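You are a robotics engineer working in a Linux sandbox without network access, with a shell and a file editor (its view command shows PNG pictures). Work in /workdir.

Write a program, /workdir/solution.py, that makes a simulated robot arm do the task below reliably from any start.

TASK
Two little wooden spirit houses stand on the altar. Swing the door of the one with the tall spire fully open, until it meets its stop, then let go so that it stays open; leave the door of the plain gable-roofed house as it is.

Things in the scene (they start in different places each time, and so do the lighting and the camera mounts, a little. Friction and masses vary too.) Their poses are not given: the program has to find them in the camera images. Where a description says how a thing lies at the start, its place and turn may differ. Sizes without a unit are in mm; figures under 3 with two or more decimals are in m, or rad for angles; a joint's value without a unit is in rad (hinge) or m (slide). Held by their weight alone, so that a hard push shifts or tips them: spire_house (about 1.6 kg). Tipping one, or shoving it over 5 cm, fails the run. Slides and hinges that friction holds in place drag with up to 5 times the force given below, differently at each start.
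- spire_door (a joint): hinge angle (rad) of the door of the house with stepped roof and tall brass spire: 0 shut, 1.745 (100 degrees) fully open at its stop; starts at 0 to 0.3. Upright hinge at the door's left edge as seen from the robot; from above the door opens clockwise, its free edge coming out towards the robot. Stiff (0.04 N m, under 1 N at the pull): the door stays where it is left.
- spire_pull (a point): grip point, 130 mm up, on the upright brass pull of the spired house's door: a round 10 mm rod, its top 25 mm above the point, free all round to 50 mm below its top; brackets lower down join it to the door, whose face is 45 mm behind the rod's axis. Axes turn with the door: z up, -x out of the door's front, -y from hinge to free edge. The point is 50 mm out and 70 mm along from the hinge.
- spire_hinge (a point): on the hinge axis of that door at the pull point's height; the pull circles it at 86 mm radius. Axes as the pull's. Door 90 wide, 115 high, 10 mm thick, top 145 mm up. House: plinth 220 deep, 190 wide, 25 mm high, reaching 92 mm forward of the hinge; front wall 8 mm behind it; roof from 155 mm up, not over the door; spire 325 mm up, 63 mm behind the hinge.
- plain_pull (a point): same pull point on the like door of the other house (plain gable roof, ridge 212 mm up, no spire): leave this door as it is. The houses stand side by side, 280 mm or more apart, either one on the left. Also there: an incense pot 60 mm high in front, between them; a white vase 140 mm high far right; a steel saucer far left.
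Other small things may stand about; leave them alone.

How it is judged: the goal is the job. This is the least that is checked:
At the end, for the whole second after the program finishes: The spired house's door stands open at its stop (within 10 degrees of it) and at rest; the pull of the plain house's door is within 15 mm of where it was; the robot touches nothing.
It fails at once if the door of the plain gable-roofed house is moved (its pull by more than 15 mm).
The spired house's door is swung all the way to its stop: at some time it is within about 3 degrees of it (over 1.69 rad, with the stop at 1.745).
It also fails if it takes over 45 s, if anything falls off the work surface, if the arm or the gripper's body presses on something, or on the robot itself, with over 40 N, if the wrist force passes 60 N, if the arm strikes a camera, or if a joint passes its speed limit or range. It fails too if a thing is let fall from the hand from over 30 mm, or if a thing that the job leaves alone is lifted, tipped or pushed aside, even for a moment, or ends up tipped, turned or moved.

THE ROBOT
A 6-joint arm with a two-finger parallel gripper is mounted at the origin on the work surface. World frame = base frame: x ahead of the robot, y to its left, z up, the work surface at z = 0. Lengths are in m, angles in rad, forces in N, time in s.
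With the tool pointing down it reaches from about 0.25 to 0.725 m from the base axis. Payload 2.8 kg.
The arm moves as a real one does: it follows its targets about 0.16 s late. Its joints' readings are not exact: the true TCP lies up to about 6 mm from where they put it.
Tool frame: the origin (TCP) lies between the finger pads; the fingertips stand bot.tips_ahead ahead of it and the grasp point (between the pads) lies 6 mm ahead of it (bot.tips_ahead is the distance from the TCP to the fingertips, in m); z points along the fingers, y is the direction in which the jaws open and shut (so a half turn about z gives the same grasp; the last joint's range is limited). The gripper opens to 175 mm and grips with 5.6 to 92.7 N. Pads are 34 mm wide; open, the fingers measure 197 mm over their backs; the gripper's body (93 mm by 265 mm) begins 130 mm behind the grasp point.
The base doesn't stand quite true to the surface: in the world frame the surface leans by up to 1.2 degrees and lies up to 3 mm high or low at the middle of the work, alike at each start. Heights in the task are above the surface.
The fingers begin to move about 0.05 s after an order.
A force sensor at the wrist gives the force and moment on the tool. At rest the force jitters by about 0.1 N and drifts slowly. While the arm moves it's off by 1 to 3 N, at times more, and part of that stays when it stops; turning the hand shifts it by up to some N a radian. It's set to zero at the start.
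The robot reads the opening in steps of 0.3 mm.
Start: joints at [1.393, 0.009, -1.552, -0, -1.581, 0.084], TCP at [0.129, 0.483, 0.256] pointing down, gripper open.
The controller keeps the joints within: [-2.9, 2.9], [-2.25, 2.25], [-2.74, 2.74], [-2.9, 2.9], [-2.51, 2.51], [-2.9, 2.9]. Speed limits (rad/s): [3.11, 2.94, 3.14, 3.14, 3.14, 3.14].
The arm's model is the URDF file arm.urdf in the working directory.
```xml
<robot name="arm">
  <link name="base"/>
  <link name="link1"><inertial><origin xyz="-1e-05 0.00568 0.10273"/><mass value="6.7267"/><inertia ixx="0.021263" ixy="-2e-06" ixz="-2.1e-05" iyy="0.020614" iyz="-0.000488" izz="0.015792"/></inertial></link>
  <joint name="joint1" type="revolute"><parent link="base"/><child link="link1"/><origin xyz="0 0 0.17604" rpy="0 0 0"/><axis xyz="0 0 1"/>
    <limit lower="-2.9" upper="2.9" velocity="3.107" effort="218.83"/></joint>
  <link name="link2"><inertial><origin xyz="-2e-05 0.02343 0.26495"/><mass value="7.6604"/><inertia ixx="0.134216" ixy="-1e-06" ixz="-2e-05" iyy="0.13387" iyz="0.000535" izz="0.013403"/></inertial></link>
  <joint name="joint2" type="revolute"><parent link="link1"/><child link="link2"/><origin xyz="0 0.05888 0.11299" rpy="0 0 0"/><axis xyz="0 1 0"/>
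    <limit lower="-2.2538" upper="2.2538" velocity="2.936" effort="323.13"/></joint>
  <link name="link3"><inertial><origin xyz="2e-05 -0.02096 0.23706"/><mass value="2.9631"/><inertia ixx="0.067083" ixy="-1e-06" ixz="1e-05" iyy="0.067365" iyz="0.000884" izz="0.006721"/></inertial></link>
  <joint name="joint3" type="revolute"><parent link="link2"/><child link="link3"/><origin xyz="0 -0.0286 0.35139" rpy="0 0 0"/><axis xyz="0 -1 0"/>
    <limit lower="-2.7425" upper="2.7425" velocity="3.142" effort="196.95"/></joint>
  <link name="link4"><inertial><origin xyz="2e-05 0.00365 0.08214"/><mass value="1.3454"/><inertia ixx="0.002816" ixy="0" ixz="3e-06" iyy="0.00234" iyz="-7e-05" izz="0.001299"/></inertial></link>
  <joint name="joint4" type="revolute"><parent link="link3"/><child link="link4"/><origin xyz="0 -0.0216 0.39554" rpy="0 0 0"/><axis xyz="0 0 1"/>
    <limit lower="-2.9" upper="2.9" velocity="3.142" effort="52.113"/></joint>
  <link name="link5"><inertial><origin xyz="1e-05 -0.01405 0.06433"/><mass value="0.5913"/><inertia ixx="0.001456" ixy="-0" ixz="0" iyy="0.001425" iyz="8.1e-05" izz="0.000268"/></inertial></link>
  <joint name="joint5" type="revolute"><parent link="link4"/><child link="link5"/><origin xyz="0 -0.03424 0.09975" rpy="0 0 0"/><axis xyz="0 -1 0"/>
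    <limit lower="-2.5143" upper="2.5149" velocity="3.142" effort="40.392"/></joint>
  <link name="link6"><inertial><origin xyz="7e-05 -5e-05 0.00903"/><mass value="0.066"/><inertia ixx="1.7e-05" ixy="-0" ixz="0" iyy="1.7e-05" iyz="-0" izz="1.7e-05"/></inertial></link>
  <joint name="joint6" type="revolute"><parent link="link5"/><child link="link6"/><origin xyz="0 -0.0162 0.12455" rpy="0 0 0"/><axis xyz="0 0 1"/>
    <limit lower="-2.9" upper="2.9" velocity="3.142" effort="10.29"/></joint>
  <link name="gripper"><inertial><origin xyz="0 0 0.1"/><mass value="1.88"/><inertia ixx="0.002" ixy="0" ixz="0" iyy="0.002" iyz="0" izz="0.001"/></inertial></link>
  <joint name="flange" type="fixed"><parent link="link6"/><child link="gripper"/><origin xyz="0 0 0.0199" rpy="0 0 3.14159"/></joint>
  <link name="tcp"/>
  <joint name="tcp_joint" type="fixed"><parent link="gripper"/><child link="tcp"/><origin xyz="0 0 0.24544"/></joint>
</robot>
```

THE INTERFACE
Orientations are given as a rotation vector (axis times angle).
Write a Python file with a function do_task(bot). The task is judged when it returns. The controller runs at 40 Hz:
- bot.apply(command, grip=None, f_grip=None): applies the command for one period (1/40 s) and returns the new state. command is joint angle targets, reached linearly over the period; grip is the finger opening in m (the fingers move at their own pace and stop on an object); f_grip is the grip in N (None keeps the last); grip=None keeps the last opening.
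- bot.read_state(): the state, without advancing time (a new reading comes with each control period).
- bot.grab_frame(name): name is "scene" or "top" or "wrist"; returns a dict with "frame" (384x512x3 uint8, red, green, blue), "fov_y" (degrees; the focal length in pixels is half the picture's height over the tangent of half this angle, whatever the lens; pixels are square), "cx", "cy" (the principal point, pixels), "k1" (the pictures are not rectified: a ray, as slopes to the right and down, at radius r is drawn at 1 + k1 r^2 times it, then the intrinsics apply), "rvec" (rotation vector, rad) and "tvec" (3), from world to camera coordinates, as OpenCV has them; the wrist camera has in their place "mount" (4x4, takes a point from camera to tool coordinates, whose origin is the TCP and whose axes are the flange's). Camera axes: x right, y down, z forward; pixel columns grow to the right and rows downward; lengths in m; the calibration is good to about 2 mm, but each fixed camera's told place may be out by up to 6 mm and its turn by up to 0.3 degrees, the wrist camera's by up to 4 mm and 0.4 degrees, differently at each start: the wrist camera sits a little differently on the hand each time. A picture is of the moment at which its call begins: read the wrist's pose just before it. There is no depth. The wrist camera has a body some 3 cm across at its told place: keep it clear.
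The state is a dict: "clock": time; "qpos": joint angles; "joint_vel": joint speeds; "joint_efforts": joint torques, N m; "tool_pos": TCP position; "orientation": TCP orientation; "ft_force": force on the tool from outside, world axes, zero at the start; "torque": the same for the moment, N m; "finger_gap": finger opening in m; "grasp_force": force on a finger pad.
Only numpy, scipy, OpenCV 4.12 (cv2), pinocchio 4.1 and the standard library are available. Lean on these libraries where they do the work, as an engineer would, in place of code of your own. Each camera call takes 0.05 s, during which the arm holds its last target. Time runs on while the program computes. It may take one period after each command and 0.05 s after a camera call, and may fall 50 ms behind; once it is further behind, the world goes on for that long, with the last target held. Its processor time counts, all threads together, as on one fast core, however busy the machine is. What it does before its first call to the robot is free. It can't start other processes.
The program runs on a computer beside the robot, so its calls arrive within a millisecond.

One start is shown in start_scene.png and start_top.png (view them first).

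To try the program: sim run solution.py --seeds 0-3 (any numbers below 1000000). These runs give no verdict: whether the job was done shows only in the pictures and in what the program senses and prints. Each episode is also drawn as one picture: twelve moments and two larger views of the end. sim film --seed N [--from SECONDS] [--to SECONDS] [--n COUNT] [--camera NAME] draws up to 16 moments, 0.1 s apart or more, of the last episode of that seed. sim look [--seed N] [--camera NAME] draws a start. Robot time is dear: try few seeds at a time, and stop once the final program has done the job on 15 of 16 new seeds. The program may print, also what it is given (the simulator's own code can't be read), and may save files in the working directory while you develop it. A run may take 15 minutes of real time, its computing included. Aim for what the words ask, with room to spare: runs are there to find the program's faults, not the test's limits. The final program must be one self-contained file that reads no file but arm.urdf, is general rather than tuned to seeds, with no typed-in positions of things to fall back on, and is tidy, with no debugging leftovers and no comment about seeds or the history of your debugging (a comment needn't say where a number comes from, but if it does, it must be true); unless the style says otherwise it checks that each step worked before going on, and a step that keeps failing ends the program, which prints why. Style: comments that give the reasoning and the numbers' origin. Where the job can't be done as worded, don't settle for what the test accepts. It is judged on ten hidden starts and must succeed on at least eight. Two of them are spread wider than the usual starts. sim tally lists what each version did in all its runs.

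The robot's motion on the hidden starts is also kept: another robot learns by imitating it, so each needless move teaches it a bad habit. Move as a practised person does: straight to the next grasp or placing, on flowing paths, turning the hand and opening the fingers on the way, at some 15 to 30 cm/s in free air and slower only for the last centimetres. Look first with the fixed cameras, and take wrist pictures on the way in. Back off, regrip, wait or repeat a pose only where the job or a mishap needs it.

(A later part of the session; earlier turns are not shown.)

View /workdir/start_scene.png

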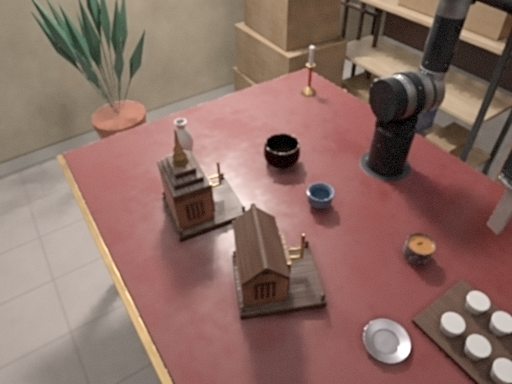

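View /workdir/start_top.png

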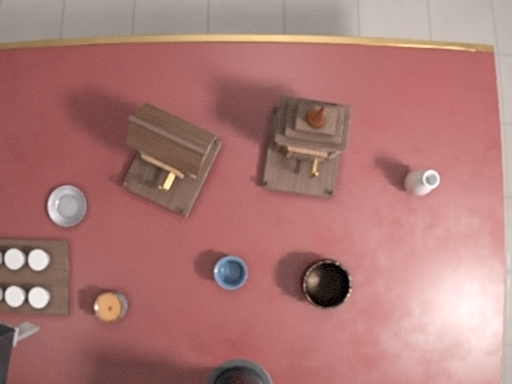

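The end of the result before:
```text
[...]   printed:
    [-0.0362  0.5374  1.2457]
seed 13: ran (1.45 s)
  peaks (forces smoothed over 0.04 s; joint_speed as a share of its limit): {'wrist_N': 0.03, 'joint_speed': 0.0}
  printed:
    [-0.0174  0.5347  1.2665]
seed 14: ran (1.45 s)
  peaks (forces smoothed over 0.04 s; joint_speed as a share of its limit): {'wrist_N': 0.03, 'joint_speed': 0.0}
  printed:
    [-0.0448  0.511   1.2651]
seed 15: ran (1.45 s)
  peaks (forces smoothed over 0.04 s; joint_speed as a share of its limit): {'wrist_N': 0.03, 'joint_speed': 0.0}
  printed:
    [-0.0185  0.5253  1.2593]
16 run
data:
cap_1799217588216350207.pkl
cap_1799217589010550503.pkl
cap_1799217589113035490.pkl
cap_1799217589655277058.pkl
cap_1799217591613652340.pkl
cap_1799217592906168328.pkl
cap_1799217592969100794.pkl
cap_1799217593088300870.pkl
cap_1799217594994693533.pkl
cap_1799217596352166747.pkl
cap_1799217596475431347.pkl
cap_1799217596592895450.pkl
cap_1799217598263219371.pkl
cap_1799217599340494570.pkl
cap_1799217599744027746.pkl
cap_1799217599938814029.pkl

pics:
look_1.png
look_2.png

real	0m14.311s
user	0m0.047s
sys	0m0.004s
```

```bash
cd /workdir; cat > ld.py <<'E'
import pickle,glob,numpy as np
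T=[[-0.0325,0.5403],[-0.0108,0.5368],[-0.0454,0.542],[-0.0215,0.517],[-0.0215,0.542],[-0.026,0.5276],[-0.0458,0.5398],[-0.0267,0.5345],[-0.0581,0.5329],[-0.0145,0.5472],[-0.0526,0.5103],[-0.0101,0.5353],[-0.0362,0.5374],[-0.0174,0.5347],[-0.0448,0.511],[-0.0185,0.5253]]
import os
for f in glob.glob("data/cap_*.pkl"):
    d=pickle.load(open(f,"rb")); i=np.argmin(np.linalg.norm(np.array(T)-d["top"]["tvec"][:2],axis=1)); os.rename(f,f"data/s{i}.pkl")
import cv2
D=[pickle.load(open(f"data/s{i}.pkl","rb")) for i in range(16)]
for c in("top","scene"):
    cv2.imwrite(f"pics/all_{c}.png",np.vstack([np.hstack([D[4*r+k][c]["frame"][...,::-1] for k in range(4)]) for r in range(4)]))
for c in("top","scene"):
    R=cv2.Rodrigues(np.array(D[0][c]["rvec"]))[0]; print(-R.T@D[0][c]["tvec"],R)
E
python3 ld.py
```

View /workdir/pics/all_top.png

View /workdir/pics/all_scene.png

```text
[ 0.47444162 -0.04449701  1.25596021] [[-0.00739604 -0.99994981 -0.00675861]
 [-0.99858102  0.00774203 -0.0526878 ]
 [ 0.05273748  0.00635934 -0.99858816]]
[0.9747431  0.61911934 0.90301687] [[-0.83030815  0.55659032  0.02820604]
 [ 0.37946772  0.60169762 -0.70282589]
 [-0.40815759 -0.57285878 -0.7108025 ]]
```

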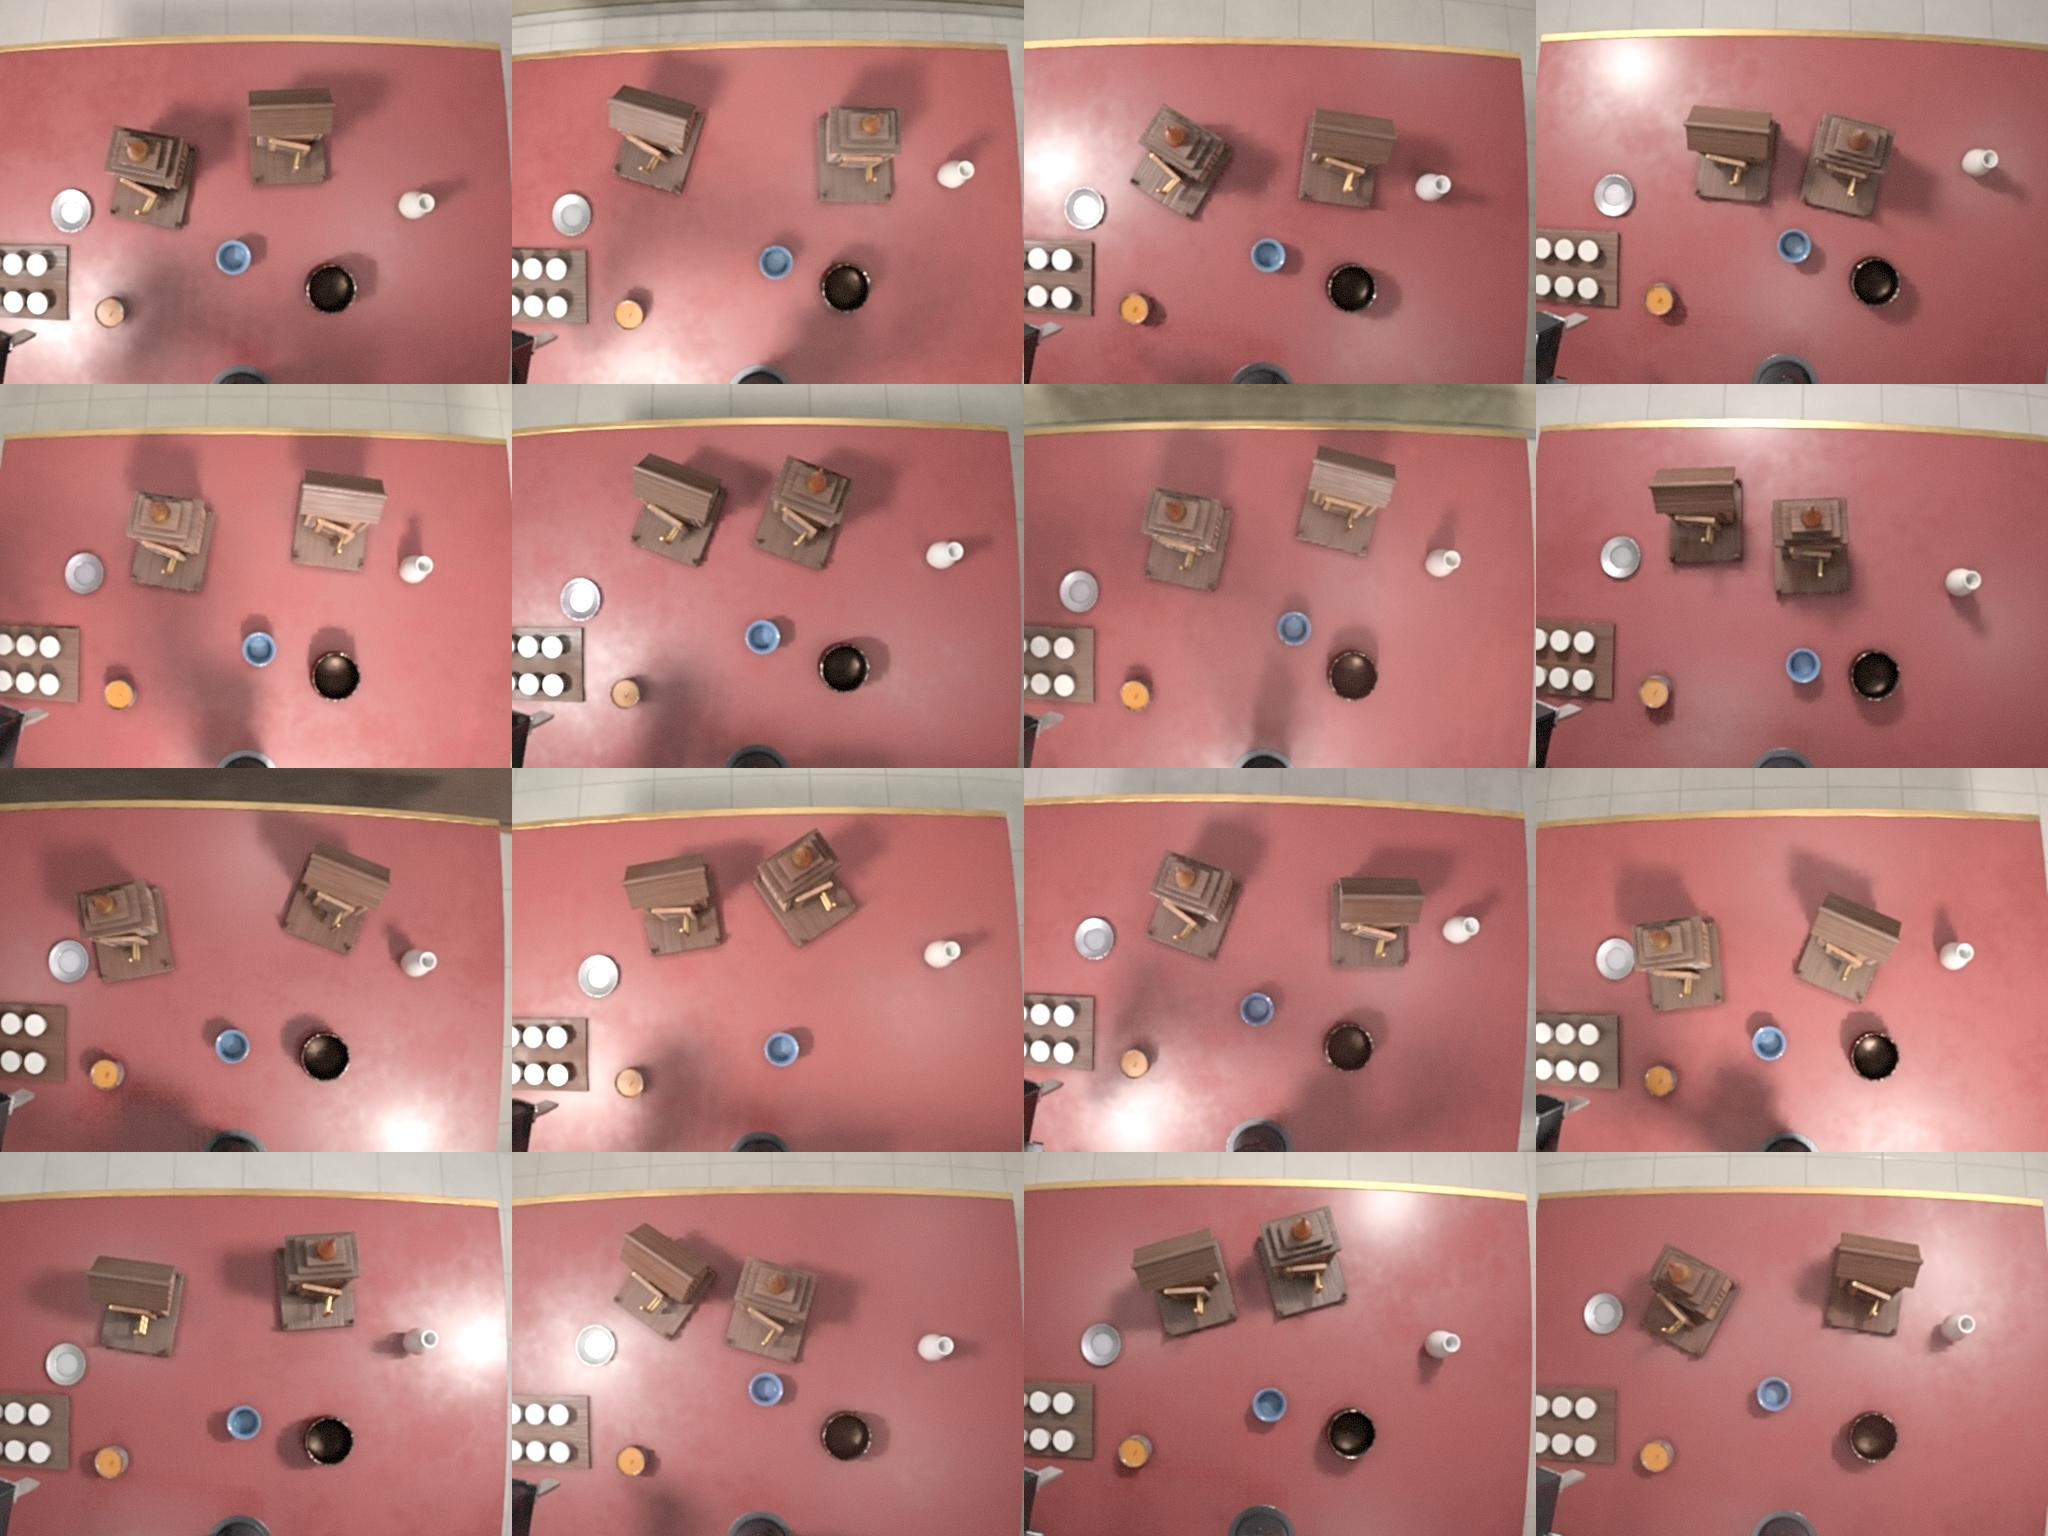

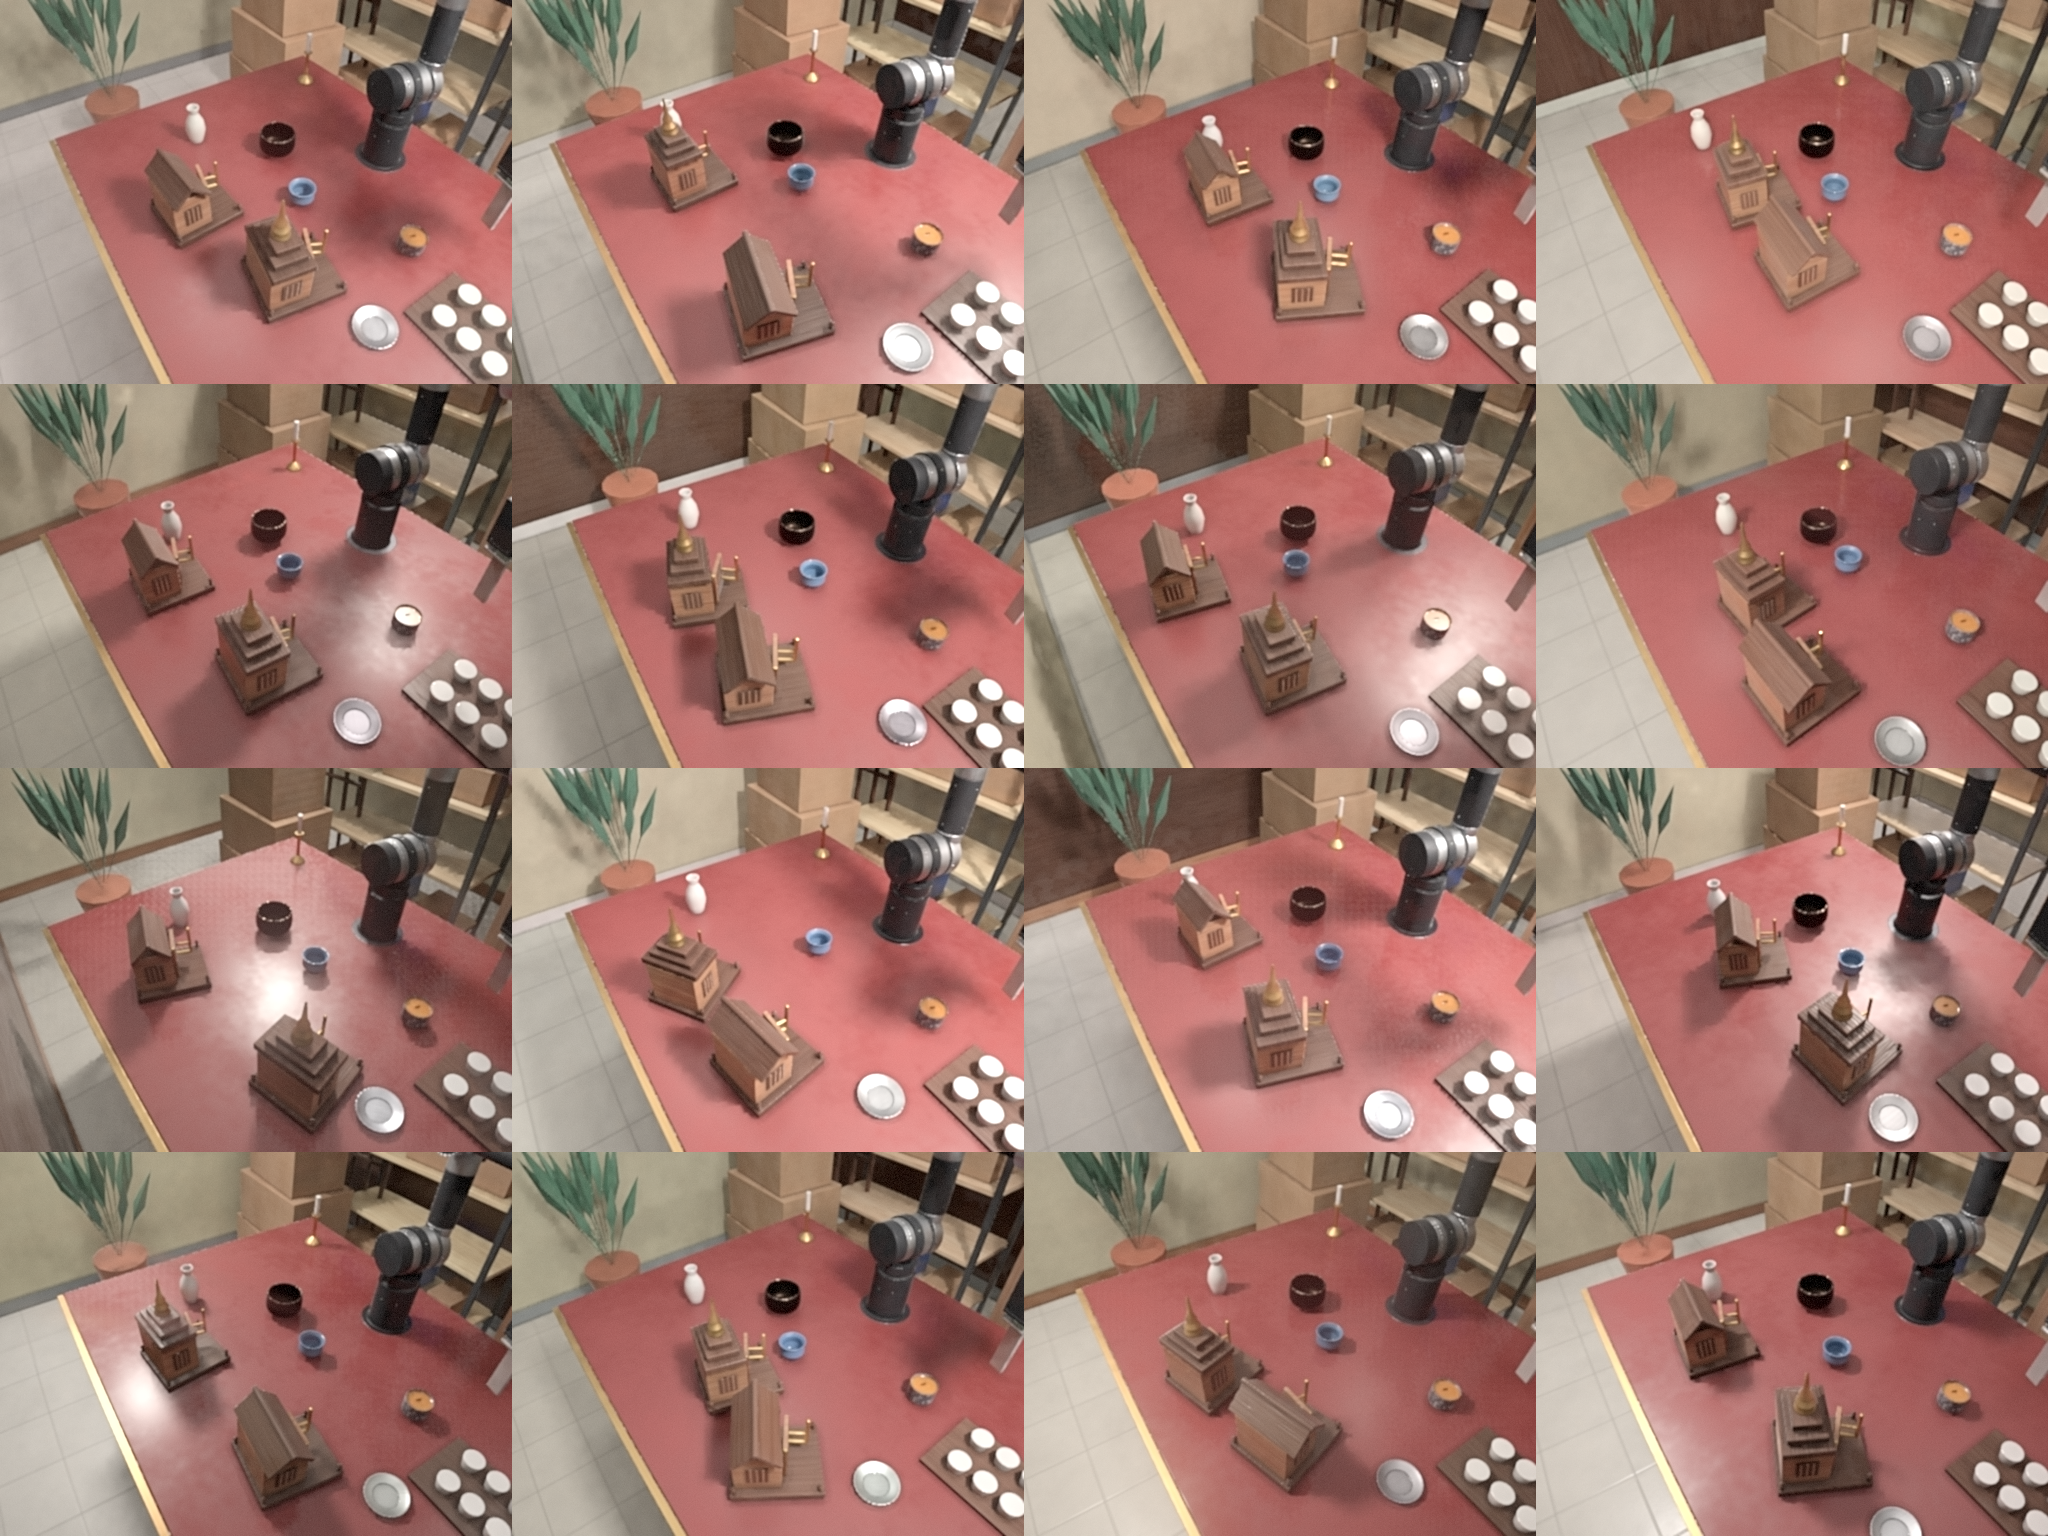

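```bash
cd /workdir; cat > z.py <<'E'
import pickle,cv2,numpy as np
D=[pickle.load(open(f"data/s{i}.pkl","rb")) for i in range(16)]
def c(i,cam,x,y,s=140): return cv2.resize(D[i][cam]["frame"][y:y+s,x:x+s,::-1],None,fx=4.5,fy=4.5,interpolation=cv2.INTER_CUBIC)
cv2.imwrite("pics/z.png",np.vstack([np.hstack([c(1,"top",280,80),c(0,"top",80,110),c(7,"top",205,95)]),np.hstack([c(2,"scene",220,190),c(10,"scene",200,185),c(0,"top",220,70)])]))
E
python3 z.py
```

View /workdir/pics/z.png

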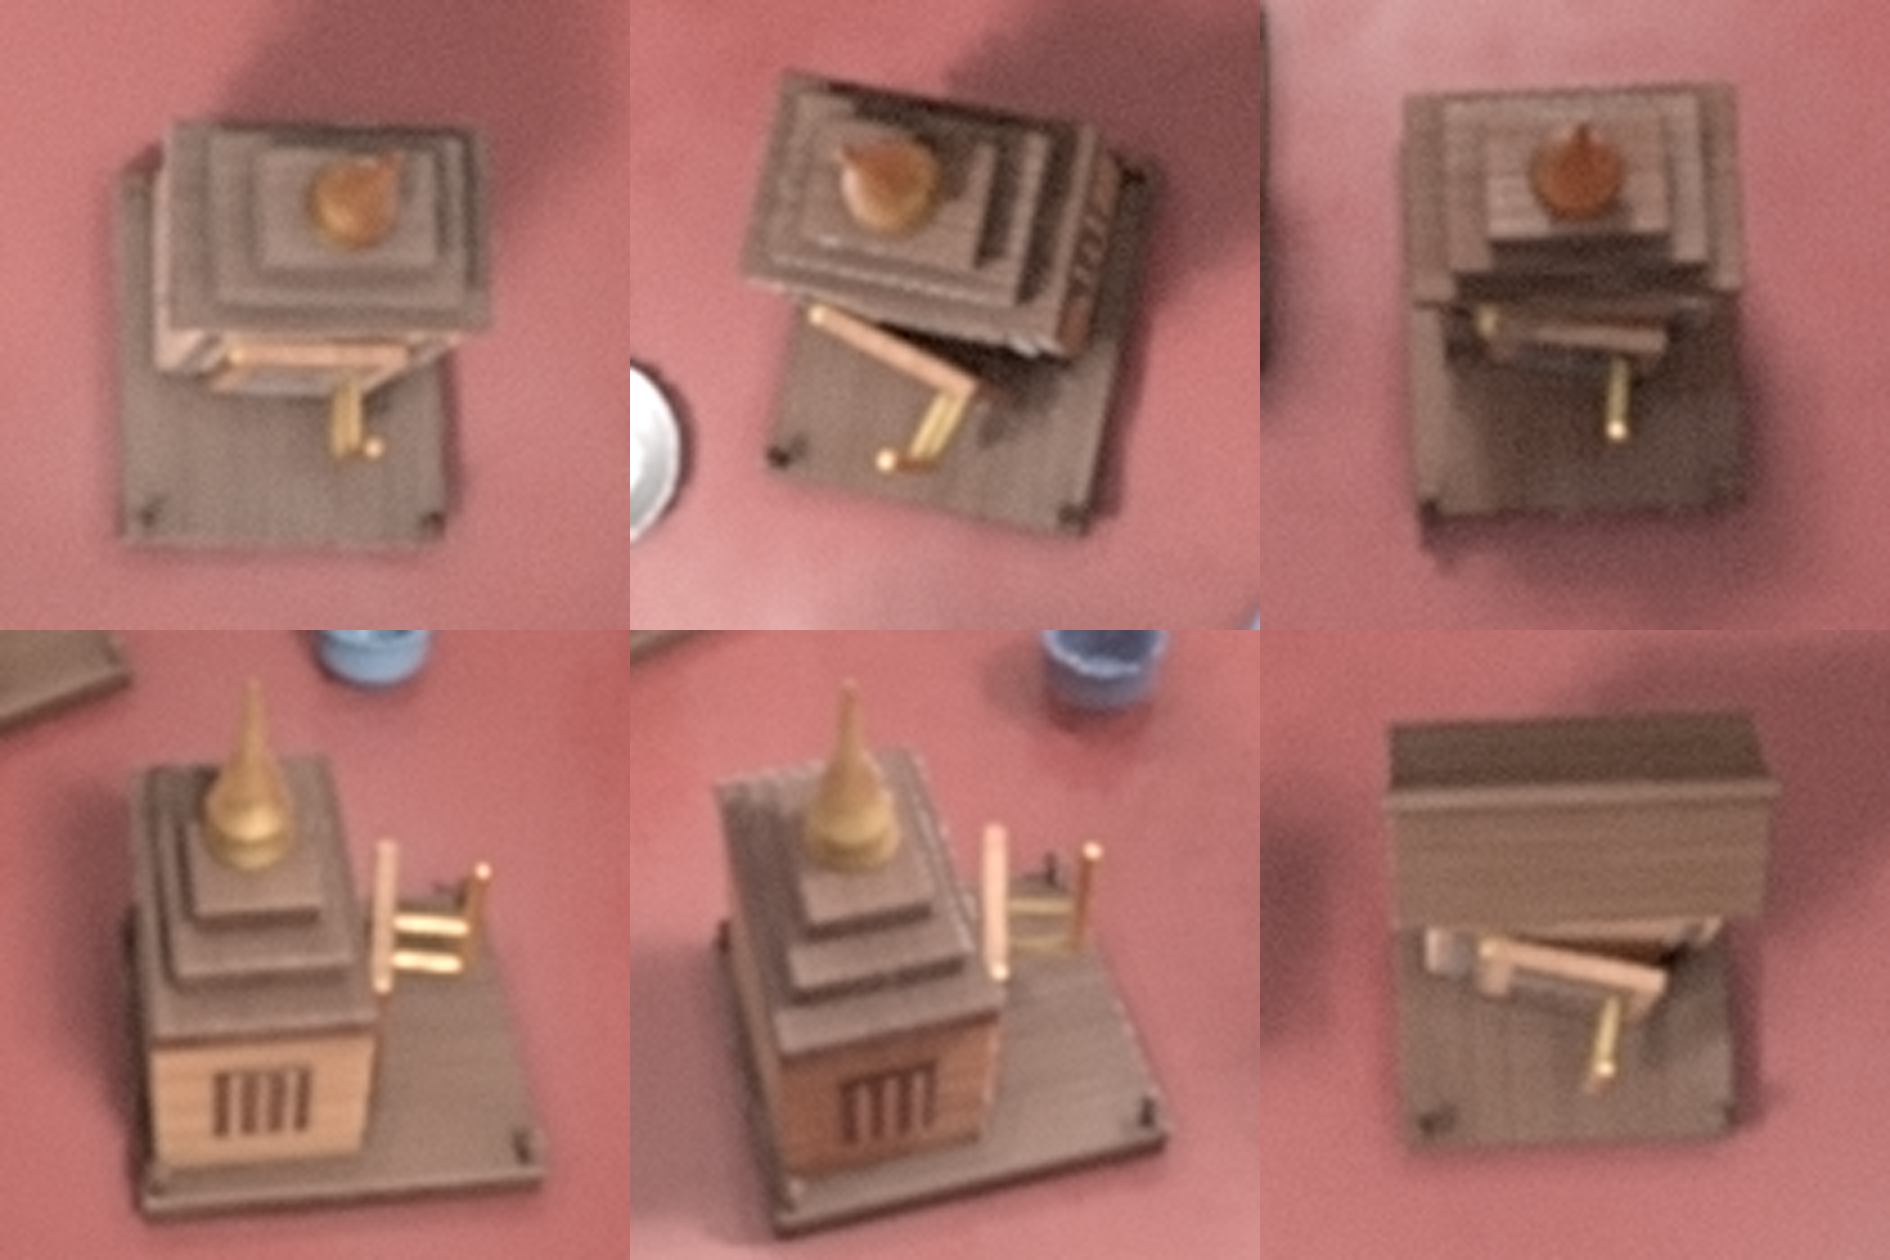

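```bash
cd /workdir; cat > z.py <<'E'
import pickle,cv2,numpy as np
D=[pickle.load(open(f"data/s{i}.pkl","rb")) for i in range(16)]
def f(im):
    a=cv2.GaussianBlur(im.astype(np.float32),(0,0),0.8)
    h=np.degrees(np.arctan2(np.sqrt(3)*(a[...,1]-a[...,2]),2*a[...,0]-a[...,1]-a[...,2]))
    m=np.median(h); print(round(m,1),end=" ")
    return cv2.applyColorMap(np.clip((h+15)*4,0,255).astype(np.uint8),cv2.COLORMAP_TURBO)
for c in("top","scene"):
    cv2.imwrite(f"pics/h_{c}.png",np.vstack([np.hstack([f(D[4*r+k][c]["frame"]) for k in range(4)]) for r in range(4)]))
E
python3 z.py
```

View /workdir/pics/h_top.png

View /workdir/pics/h_scene.png

```text
1.6 2.2 1.3 1.6 1.8 1.4 1.8 0.5 2.0 2.5 1.4 2.4 1.0 1.4 1.2 1.8 14.2 11.9 17.1 16.7 13.0 16.5 15.0 15.3 15.1 15.0 11.1 13.5 17.7 16.6 15.8 12.9
```

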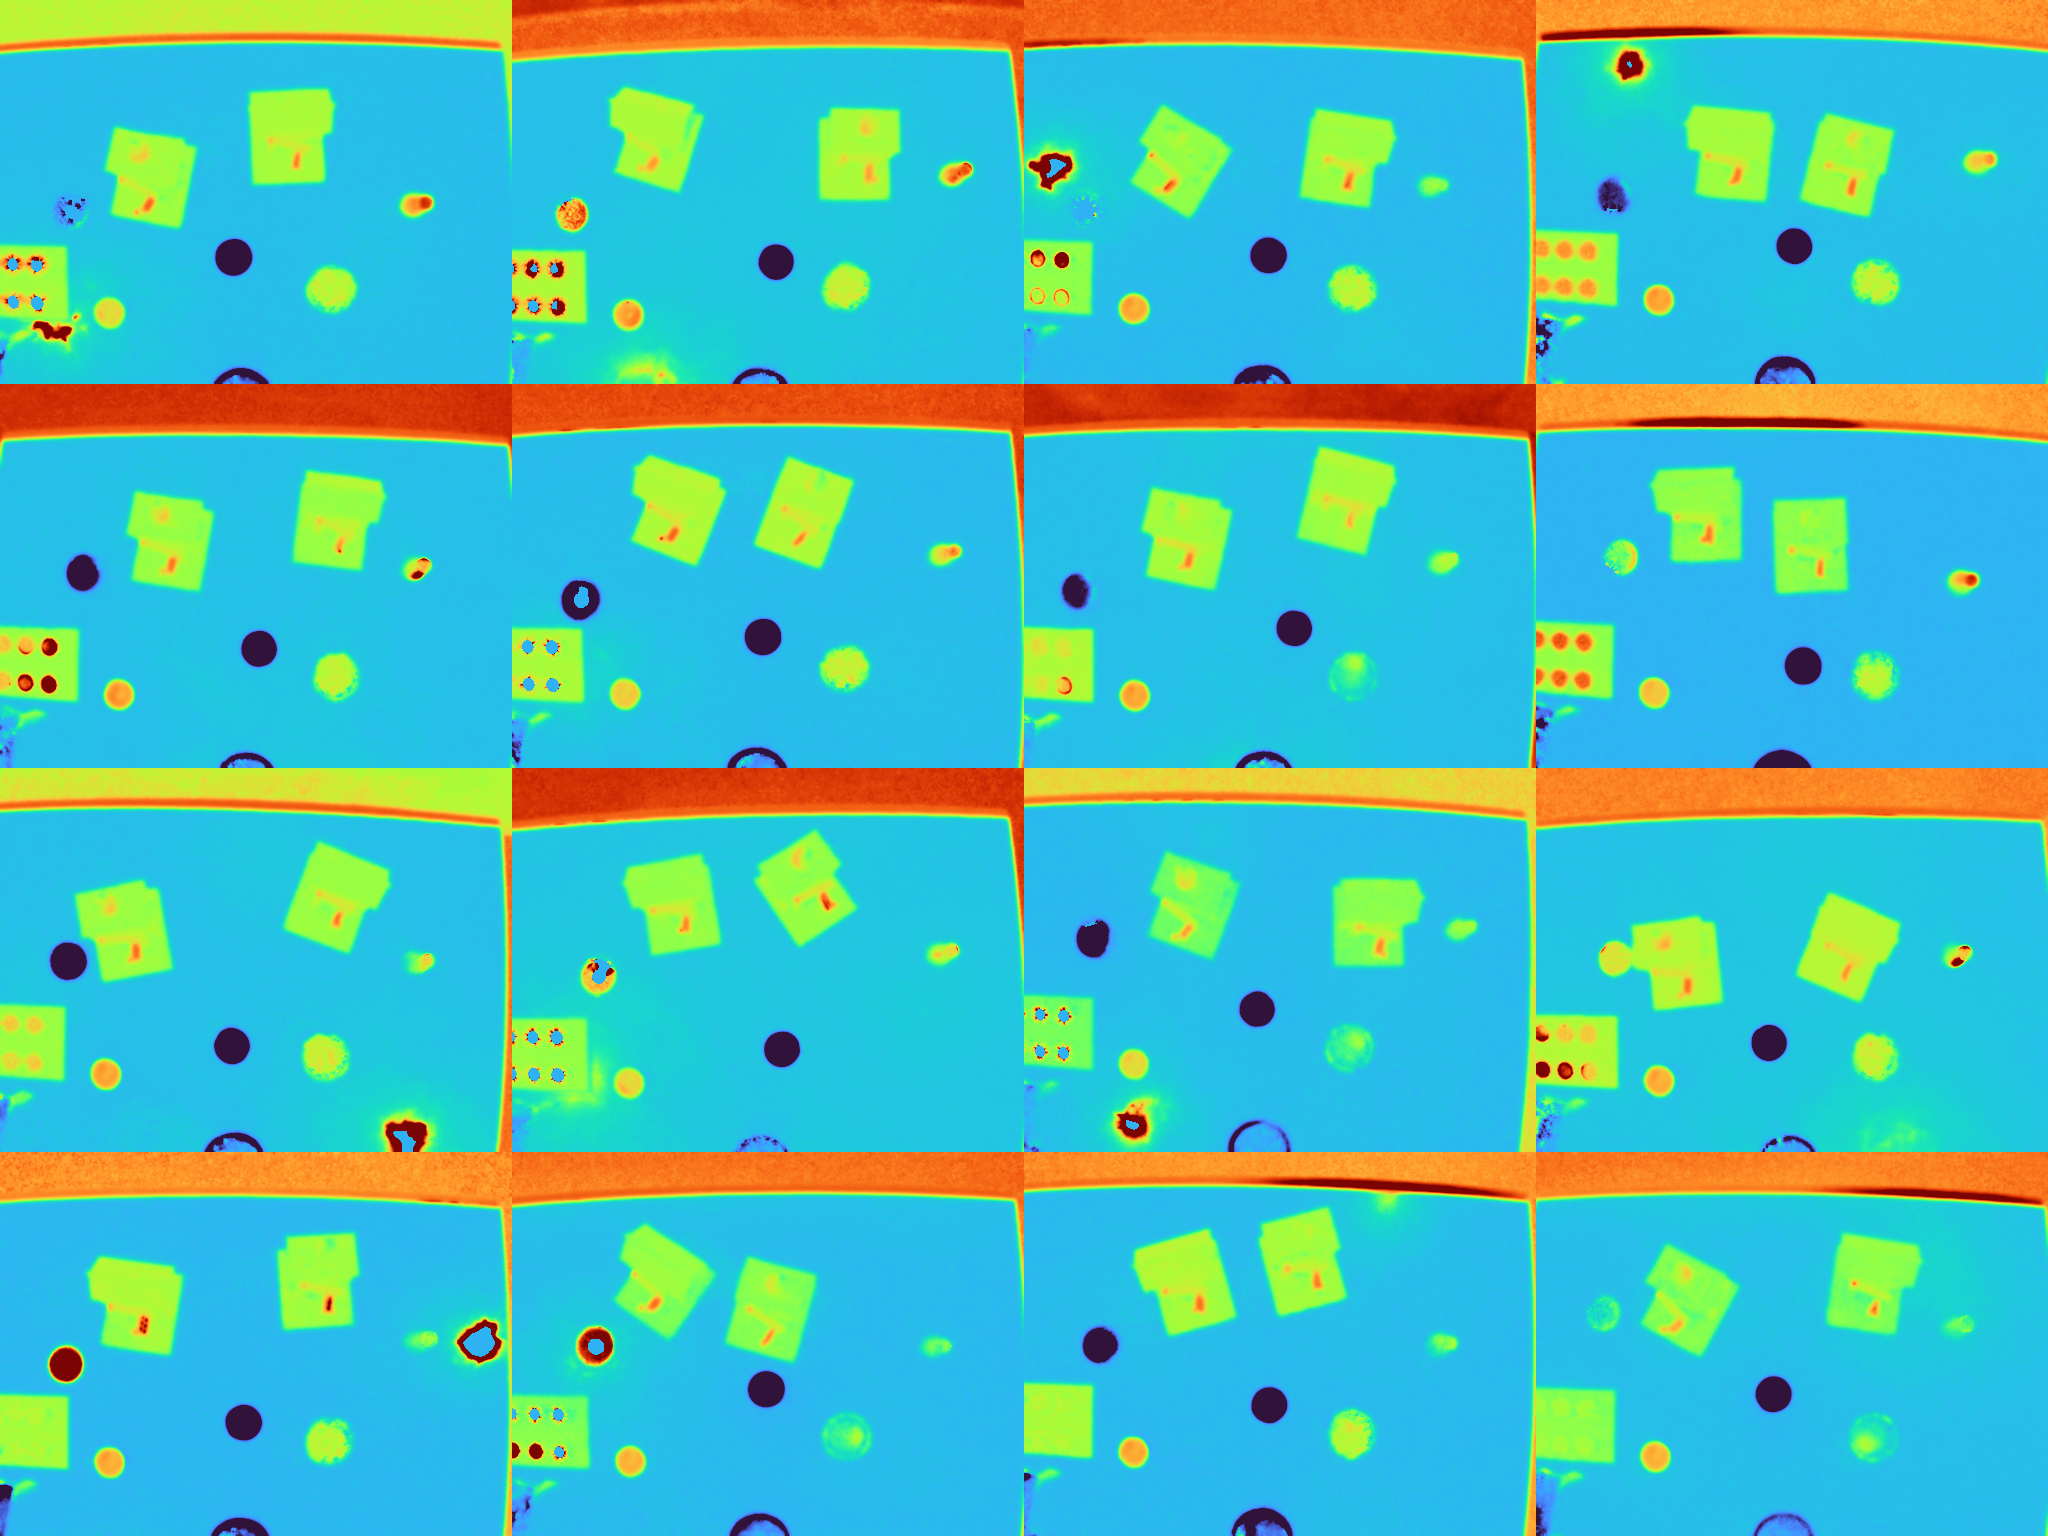

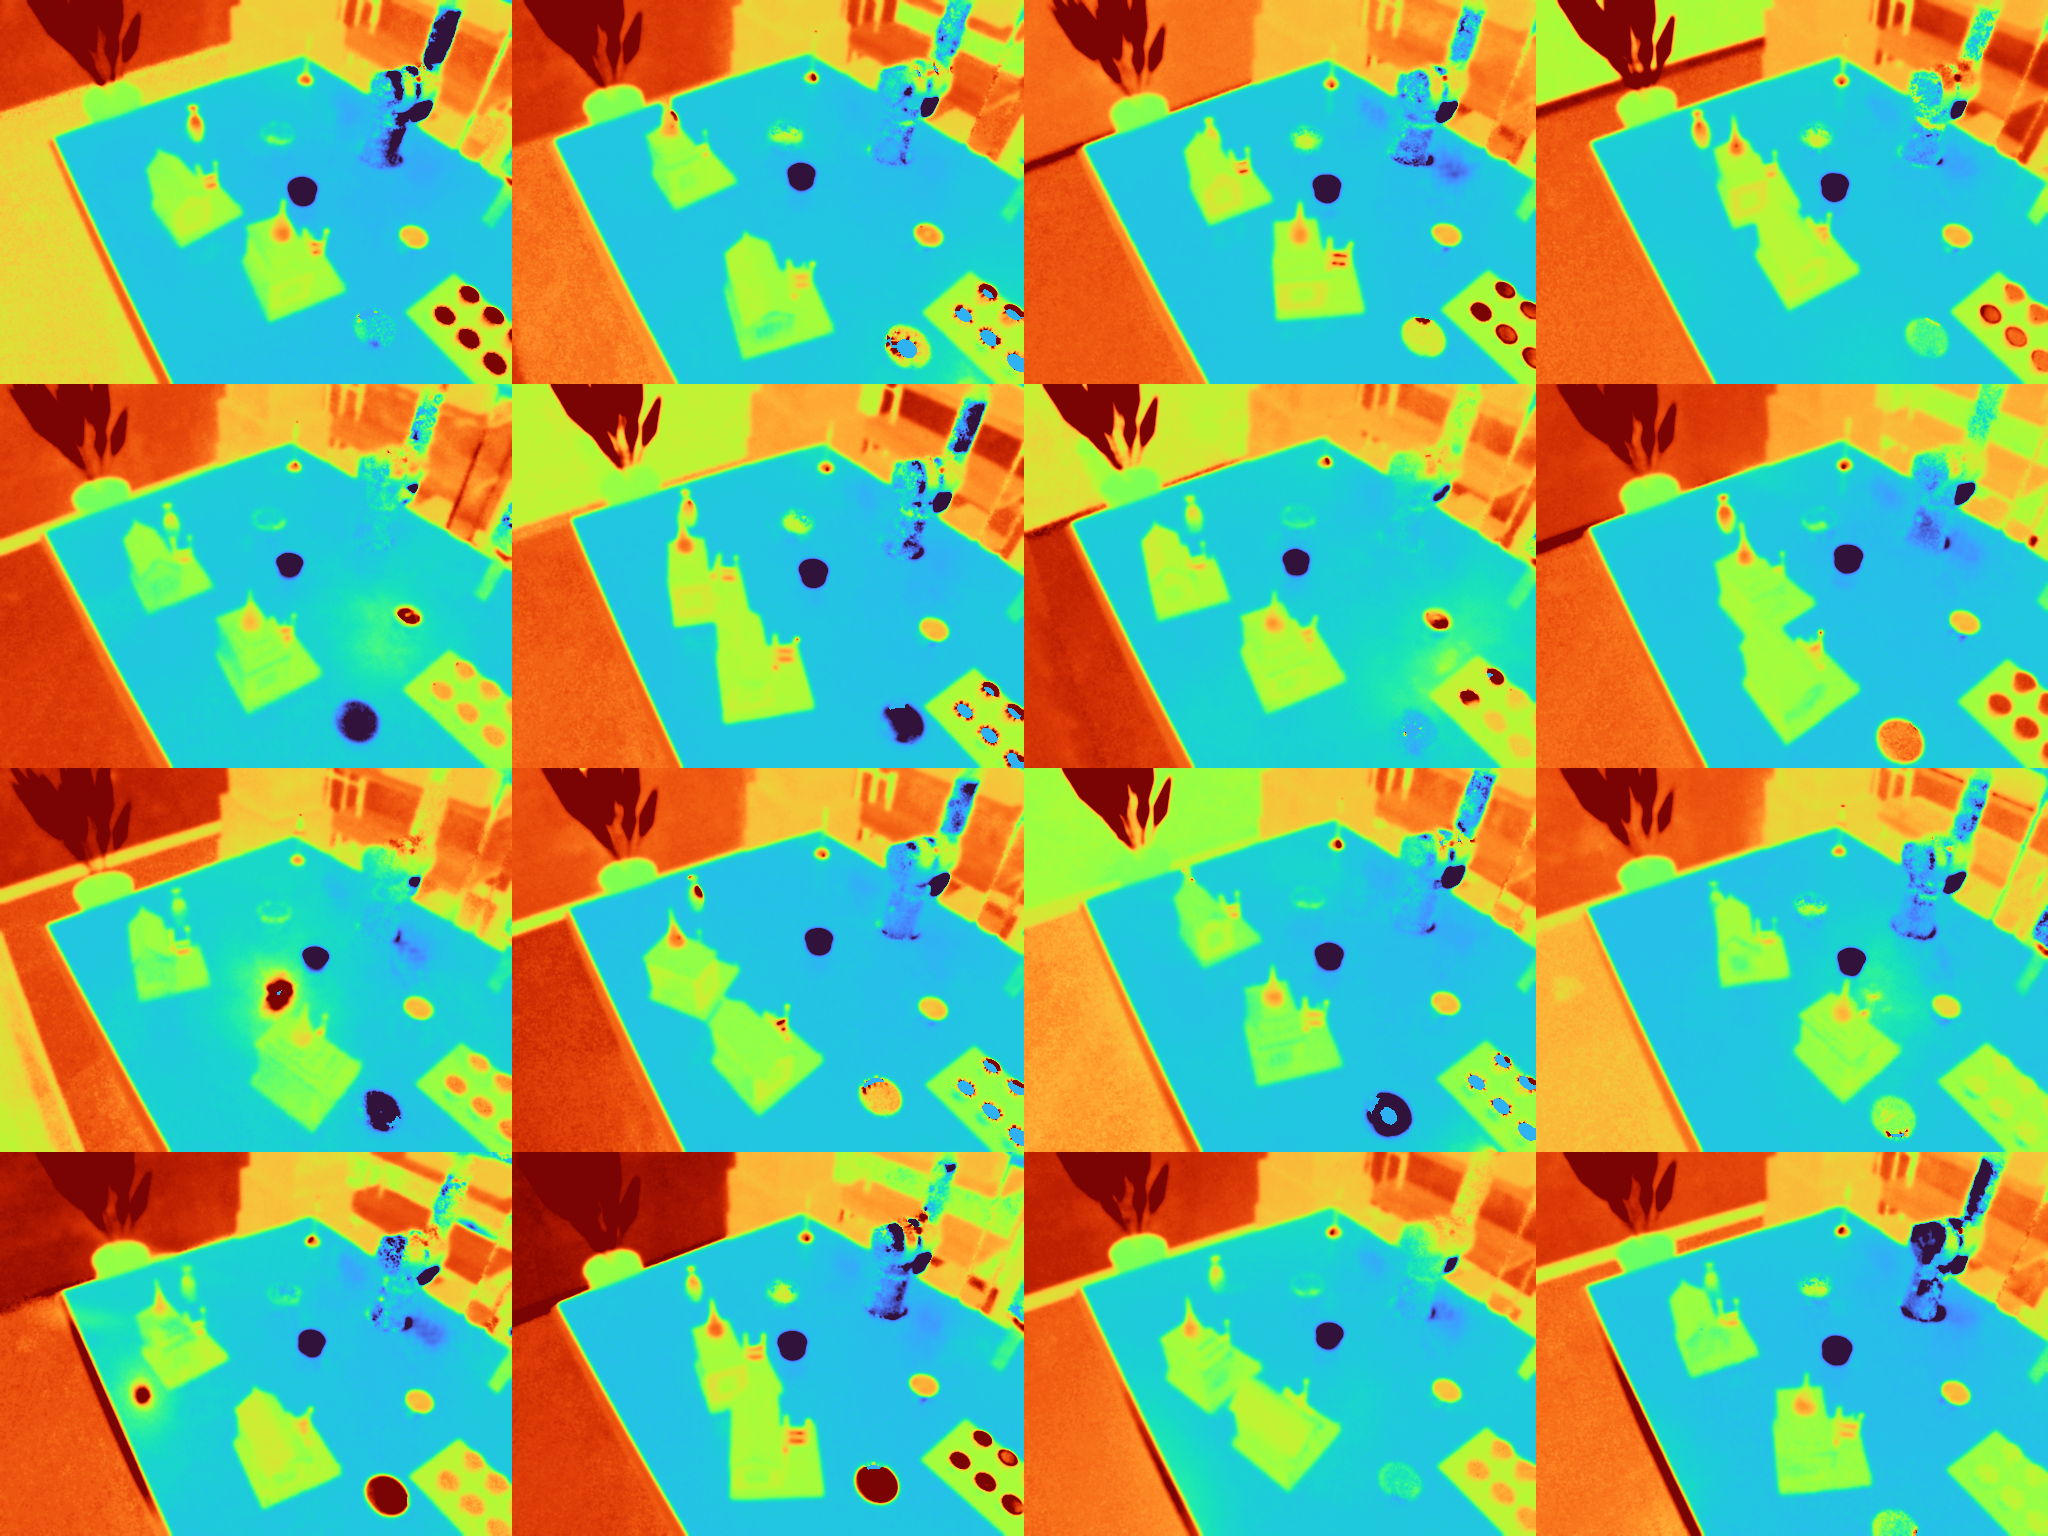

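```bash
cd /workdir; cat > base.py <<'E'
import numpy as np, cv2, pinocchio as pin
from scipy.spatial.transform import Rotation as Rot
def rz(a):
    c,s=np.cos(a),np.sin(a); return np.array([[c,-s,0],[s,c,0],[0,0,1.]])
class View:
    def __init__(s,shot,state=None):
        s.rgb=shot["frame"].astype(np.float32); s.f=192/np.tan(np.radians(shot["fov_y"])/2); s.c=np.array([shot["cx"],shot["cy"]]); s.k1=shot["k1"]
        if state is None:
            s.R=Rot.from_rotvec(np.array(shot["rvec"])).as_matrix().T; s.eye=-s.R@np.array(shot["tvec"])
        else:
            Rt=Rot.from_rotvec(np.array(state["orientation"])).as_matrix(); m=np.array(shot["mount"])
            s.Rt=Rt; s.pt=np.array(state["tool_pos"]); s.R=Rt@m[:3,:3]; s.eye=s.pt+Rt@m[:3,3]
    def project(s,P):
        p=(P-s.eye)@s.R; xy=p[...,:2]/p[...,2:]
        return s.c+s.f*xy*(1+s.k1*(xy**2).sum(-1,keepdims=True))
    def sample(s,img,P):
        uv=s.project(P).astype(np.float32)
        return cv2.remap(img,uv[...,0],uv[...,1],cv2.INTER_LINEAR)
def hue(rgb):
    a=cv2.GaussianBlur(rgb,(0,0),0.8)
    return np.degrees(np.arctan2(np.sqrt(3)*(a[...,1]-a[...,2]),2*a[...,0]-a[...,1]-a[...,2])).astype(np.float32)
def coarse(top):
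    h=hue(top.rgb); h-=np.median(h); wood=((h>9)&(h<50)).astype(np.float32)
    st=.006; xs=np.arange(.2,1.05,st); ys=np.arange(-.65,.65,st)
    G=np.stack(list(np.meshgrid(xs,ys,indexing="ij"))+[np.full((len(xs),len(ys)),.06)],-1)
    m=top.sample(wood,G); k=np.arange(-30,31)*st; X,Y=np.meshgrid(k,k,indexing="ij")
    yaws=np.radians(np.arange(-48,49,6)); S=[]
    for a in yaws:
        u=np.cos(a)*X+np.sin(a)*Y; v=-np.sin(a)*X+np.cos(a)*Y
        d=np.maximum(abs(u)-.113,abs(v)-.095); i=d<0; o=(d>=0)&(d<.03)
        S.append(cv2.filter2D(m,-1,(i/i.sum()-o/o.sum()).astype(np.float32),borderType=cv2.BORDER_CONSTANT))
    S=np.array(S); out=[]
    for _ in range(3):
        a,i,j=np.unravel_index(S.argmax(),S.shape); out.append((xs[i],ys[j],yaws[a],S[a,i,j]))
        S[:,np.hypot(G[...,0]-xs[i],G[...,1]-ys[j])<.2]=-1
    return out
class Arm:
    def __init__(s):
        s.m=pin.buildModelFromUrdf("arm.urdf"); s.d=s.m.createData(); s.t=s.m.getFrameId("tcp")
    def ik(s,p,yaw,q):
        R=rz(yaw)@np.diag([1.,-1,-1]); q=np.array(q)
        for _ in range(30):
            J=pin.computeFrameJacobian(s.m,s.d,q,s.t,pin.LOCAL_WORLD_ALIGNED); pin.framesForwardKinematics(s.m,s.d,q); M=s.d.oMf[s.t]
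            e=np.r_[p-M.translation,pin.log3(R@M.rotation.T)]
            if np.linalg.norm(e)<1e-6: break
            q=q+np.linalg.solve(J.T@J+1e-6*np.eye(6),J.T@e)
        return q
if __name__=="__main__":
    import pickle,time
    for i in range(16):
        d=pickle.load(open(f"data/s{i}.pkl","rb")); t=time.time(); c=coarse(View(d["top"])); print(i,np.round(np.array(c),2).tolist(),round(time.time()-t,3))
E
python3 base.py
cat base.py | sed '/^if __name__/,$d' > explore.py; cat >> explore.py <<'E'
import pickle,time
def do_task(bot):
    arm=Arm(); d={n:bot.grab_frame(n) for n in ("scene","top")}; top=View(d["top"]); c=coarse(top)[:2]
    h=hue(View(d["scene"]).rgb); sc=View(d["scene"])
    b=[sc.sample(h,(np.array([x,y,.245])+rz(a)@[.04,0,0])[None,None]+np.random.randn(1,50,3)*.008).mean() for x,y,a,_ in c]
    x,y,a,_=c[int(np.argmax(b))]; H=np.array([x,y,0])+rz(a)@[-.022,.045,0]
    s=bot.read_state(); q=s["qpos"]; cur=np.r_[s["tool_pos"],1.309]; d["wrist"]=[]; d["pose"]=(H,a); d["log"]=[]
    def go(g,T,grip,shots=()):
        nonlocal q,cur
        n=int(T*40)
        for k in range(1,n+1):
            u=k/n; w=cur+(g-cur)*(10*u**3-15*u**4+6*u**5); q=arm.ik(w[:3],w[3],q); st=bot.apply(q,grip); d["log"].append((w,st))
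            if k in shots: d["wrist"].append((bot.read_state(),bot.grab_frame("wrist")))
        cur=g
    def shot():
        for _ in range(15): bot.apply(q)
        d["wrist"].append((bot.read_state(),bot.grab_frame("wrist")))
    P=H+rz(a-.15)@[-.05,-.07,0]
    go(np.r_[P[:2]+[-.04,0],.30,a+.6],2.6,.04,(62,78));shot()
    go(np.r_[P[:2],.25,a+.6],.8,.04);shot()
    go(np.r_[P[:2],.19,a+.6],.8,.04);shot()
    P=H+rz(a-1.7)@[-.05,-.07,0]
    go(np.r_[P[:2],.19,a-.9],1.2,.01);shot()
    d["end"]=bot.grab_frame("scene")
    pickle.dump(d,open("data/ex_%d.pkl"%int(-d["top"]["tvec"][0]*1e4),"wb"))
E
sim run explore.py --seeds 0-3; ls data
```

```text
0 [[0.68, -0.12, -0.1, 0.82], [0.58, 0.23, -0.1, 0.82], [0.3, 0.54, -0.1, 0.72]] 0.057
1 [[0.63, -0.25, -0.1, 0.84], [0.68, 0.26, -0.31, 0.81], [0.29, 0.56, 0.0, 0.7]] 0.053
2 [[0.63, -0.2, -0.21, 0.82], [0.61, 0.22, -0.42, 0.82], [0.32, 0.54, -0.1, 0.75]] 0.048
3 [[0.59, -0.15, -0.21, 0.91], [0.61, 0.14, -0.1, 0.81], [0.3, 0.54, -0.1, 0.73]] 0.049
4 [[0.63, 0.2, -0.1, 0.83], [0.69, -0.22, -0.21, 0.81], [0.3, 0.55, -0.1, 0.7]] 0.048
5 [[0.69, -0.13, -0.42, 0.84], [0.7, 0.19, -0.31, 0.81], [0.3, 0.55, -0.1, 0.67]] 0.045
6 [[0.63, 0.2, -0.21, 0.83], [0.74, -0.2, -0.31, 0.8], [0.3, 0.54, -0.1, 0.75]] 0.045
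7 [[0.61, -0.06, 0.0, 0.9], [0.69, 0.21, 0.1, 0.74], [0.3, 0.54, 0.1, 0.72]] 0.047
8 [[0.3, 0.54, 0.0, 0.83], [0.6, 0.28, 0.21, 0.8], [0.7, -0.24, -0.42, 0.8]] 0.048
9 [[0.73, -0.13, 0.52, 0.85], [0.7, 0.2, 0.21, 0.8], [0.3, 0.55, -0.1, 0.65]] 0.046
10 [[0.65, 0.19, -0.21, 0.85], [0.62, -0.27, 0.0, 0.83], [0.3, 0.55, -0.1, 0.67]] 0.047
11 [[0.57, -0.16, -0.42, 0.88], [0.53, 0.27, 0.1, 0.82], [0.29, 0.54, 0.1, 0.75]] 0.048
12 [[0.7, -0.19, -0.1, 0.81], [0.63, 0.26, -0.1, 0.81], [0.3, 0.55, 0.0, 0.78]] 0.046
13 [[0.63, -0.03, -0.31, 0.94], [0.69, 0.24, -0.52, 0.79], [0.32, 0.55, 0.1, 0.69]] 0.048
14 [[0.73, -0.09, 0.21, 0.85], [0.3, 0.55, -0.1, 0.77], [0.67, 0.2, 0.42, 0.77]] 0.048
15 [[0.63, 0.26, -0.42, 0.8], [0.69, -0.21, -0.21, 0.79], [0.3, 0.55, -0.1, 0.77]] 0.049
seed 0: ran (8.65 s)
  peaks (forces smoothed over 0.04 s; joint_speed as a share of its limit): {'wrist_N': 2.08, 'joint_speed': 0.79}
seed 1: ran (8.65 s)
  peaks (forces smoothed over 0.04 s; joint_speed as a share of its limit): {'wrist_N': 3.97, 'joint_speed': 0.81}
seed 2: ran (8.65 s)
  peaks (forces smoothed over 0.04 s; joint_speed as a share of its limit): {'wrist_N': 2.1, 'joint_speed': 0.77}
seed 3: ran (8.65 s)
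  peaks (forces smoothed over 0.04 s; joint_speed as a share of its limit): {'wrist_N': 3.46, 'joint_speed': 0.82}
seed 0 drawn, picture: /workdir/pics/film_20_0.png
seed 1 drawn, picture: /workdir/pics/film_20_1.png
seed 2 drawn, picture: /workdir/pics/film_20_2.png
seed 3 drawn, picture: /workdir/pics/film_20_3.png
4 run
ex_107.pkl
ex_214.pkl
ex_324.pkl
ex_453.pkl
s0.pkl
s1.pkl
s10.pkl
s11.pkl
s12.pkl
s13.pkl
s14.pkl
s15.pkl
s2.pkl
s3.pkl
s4.pkl
s5.pkl
s6.pkl
s7.pkl
s8.pkl
s9.pkl
```

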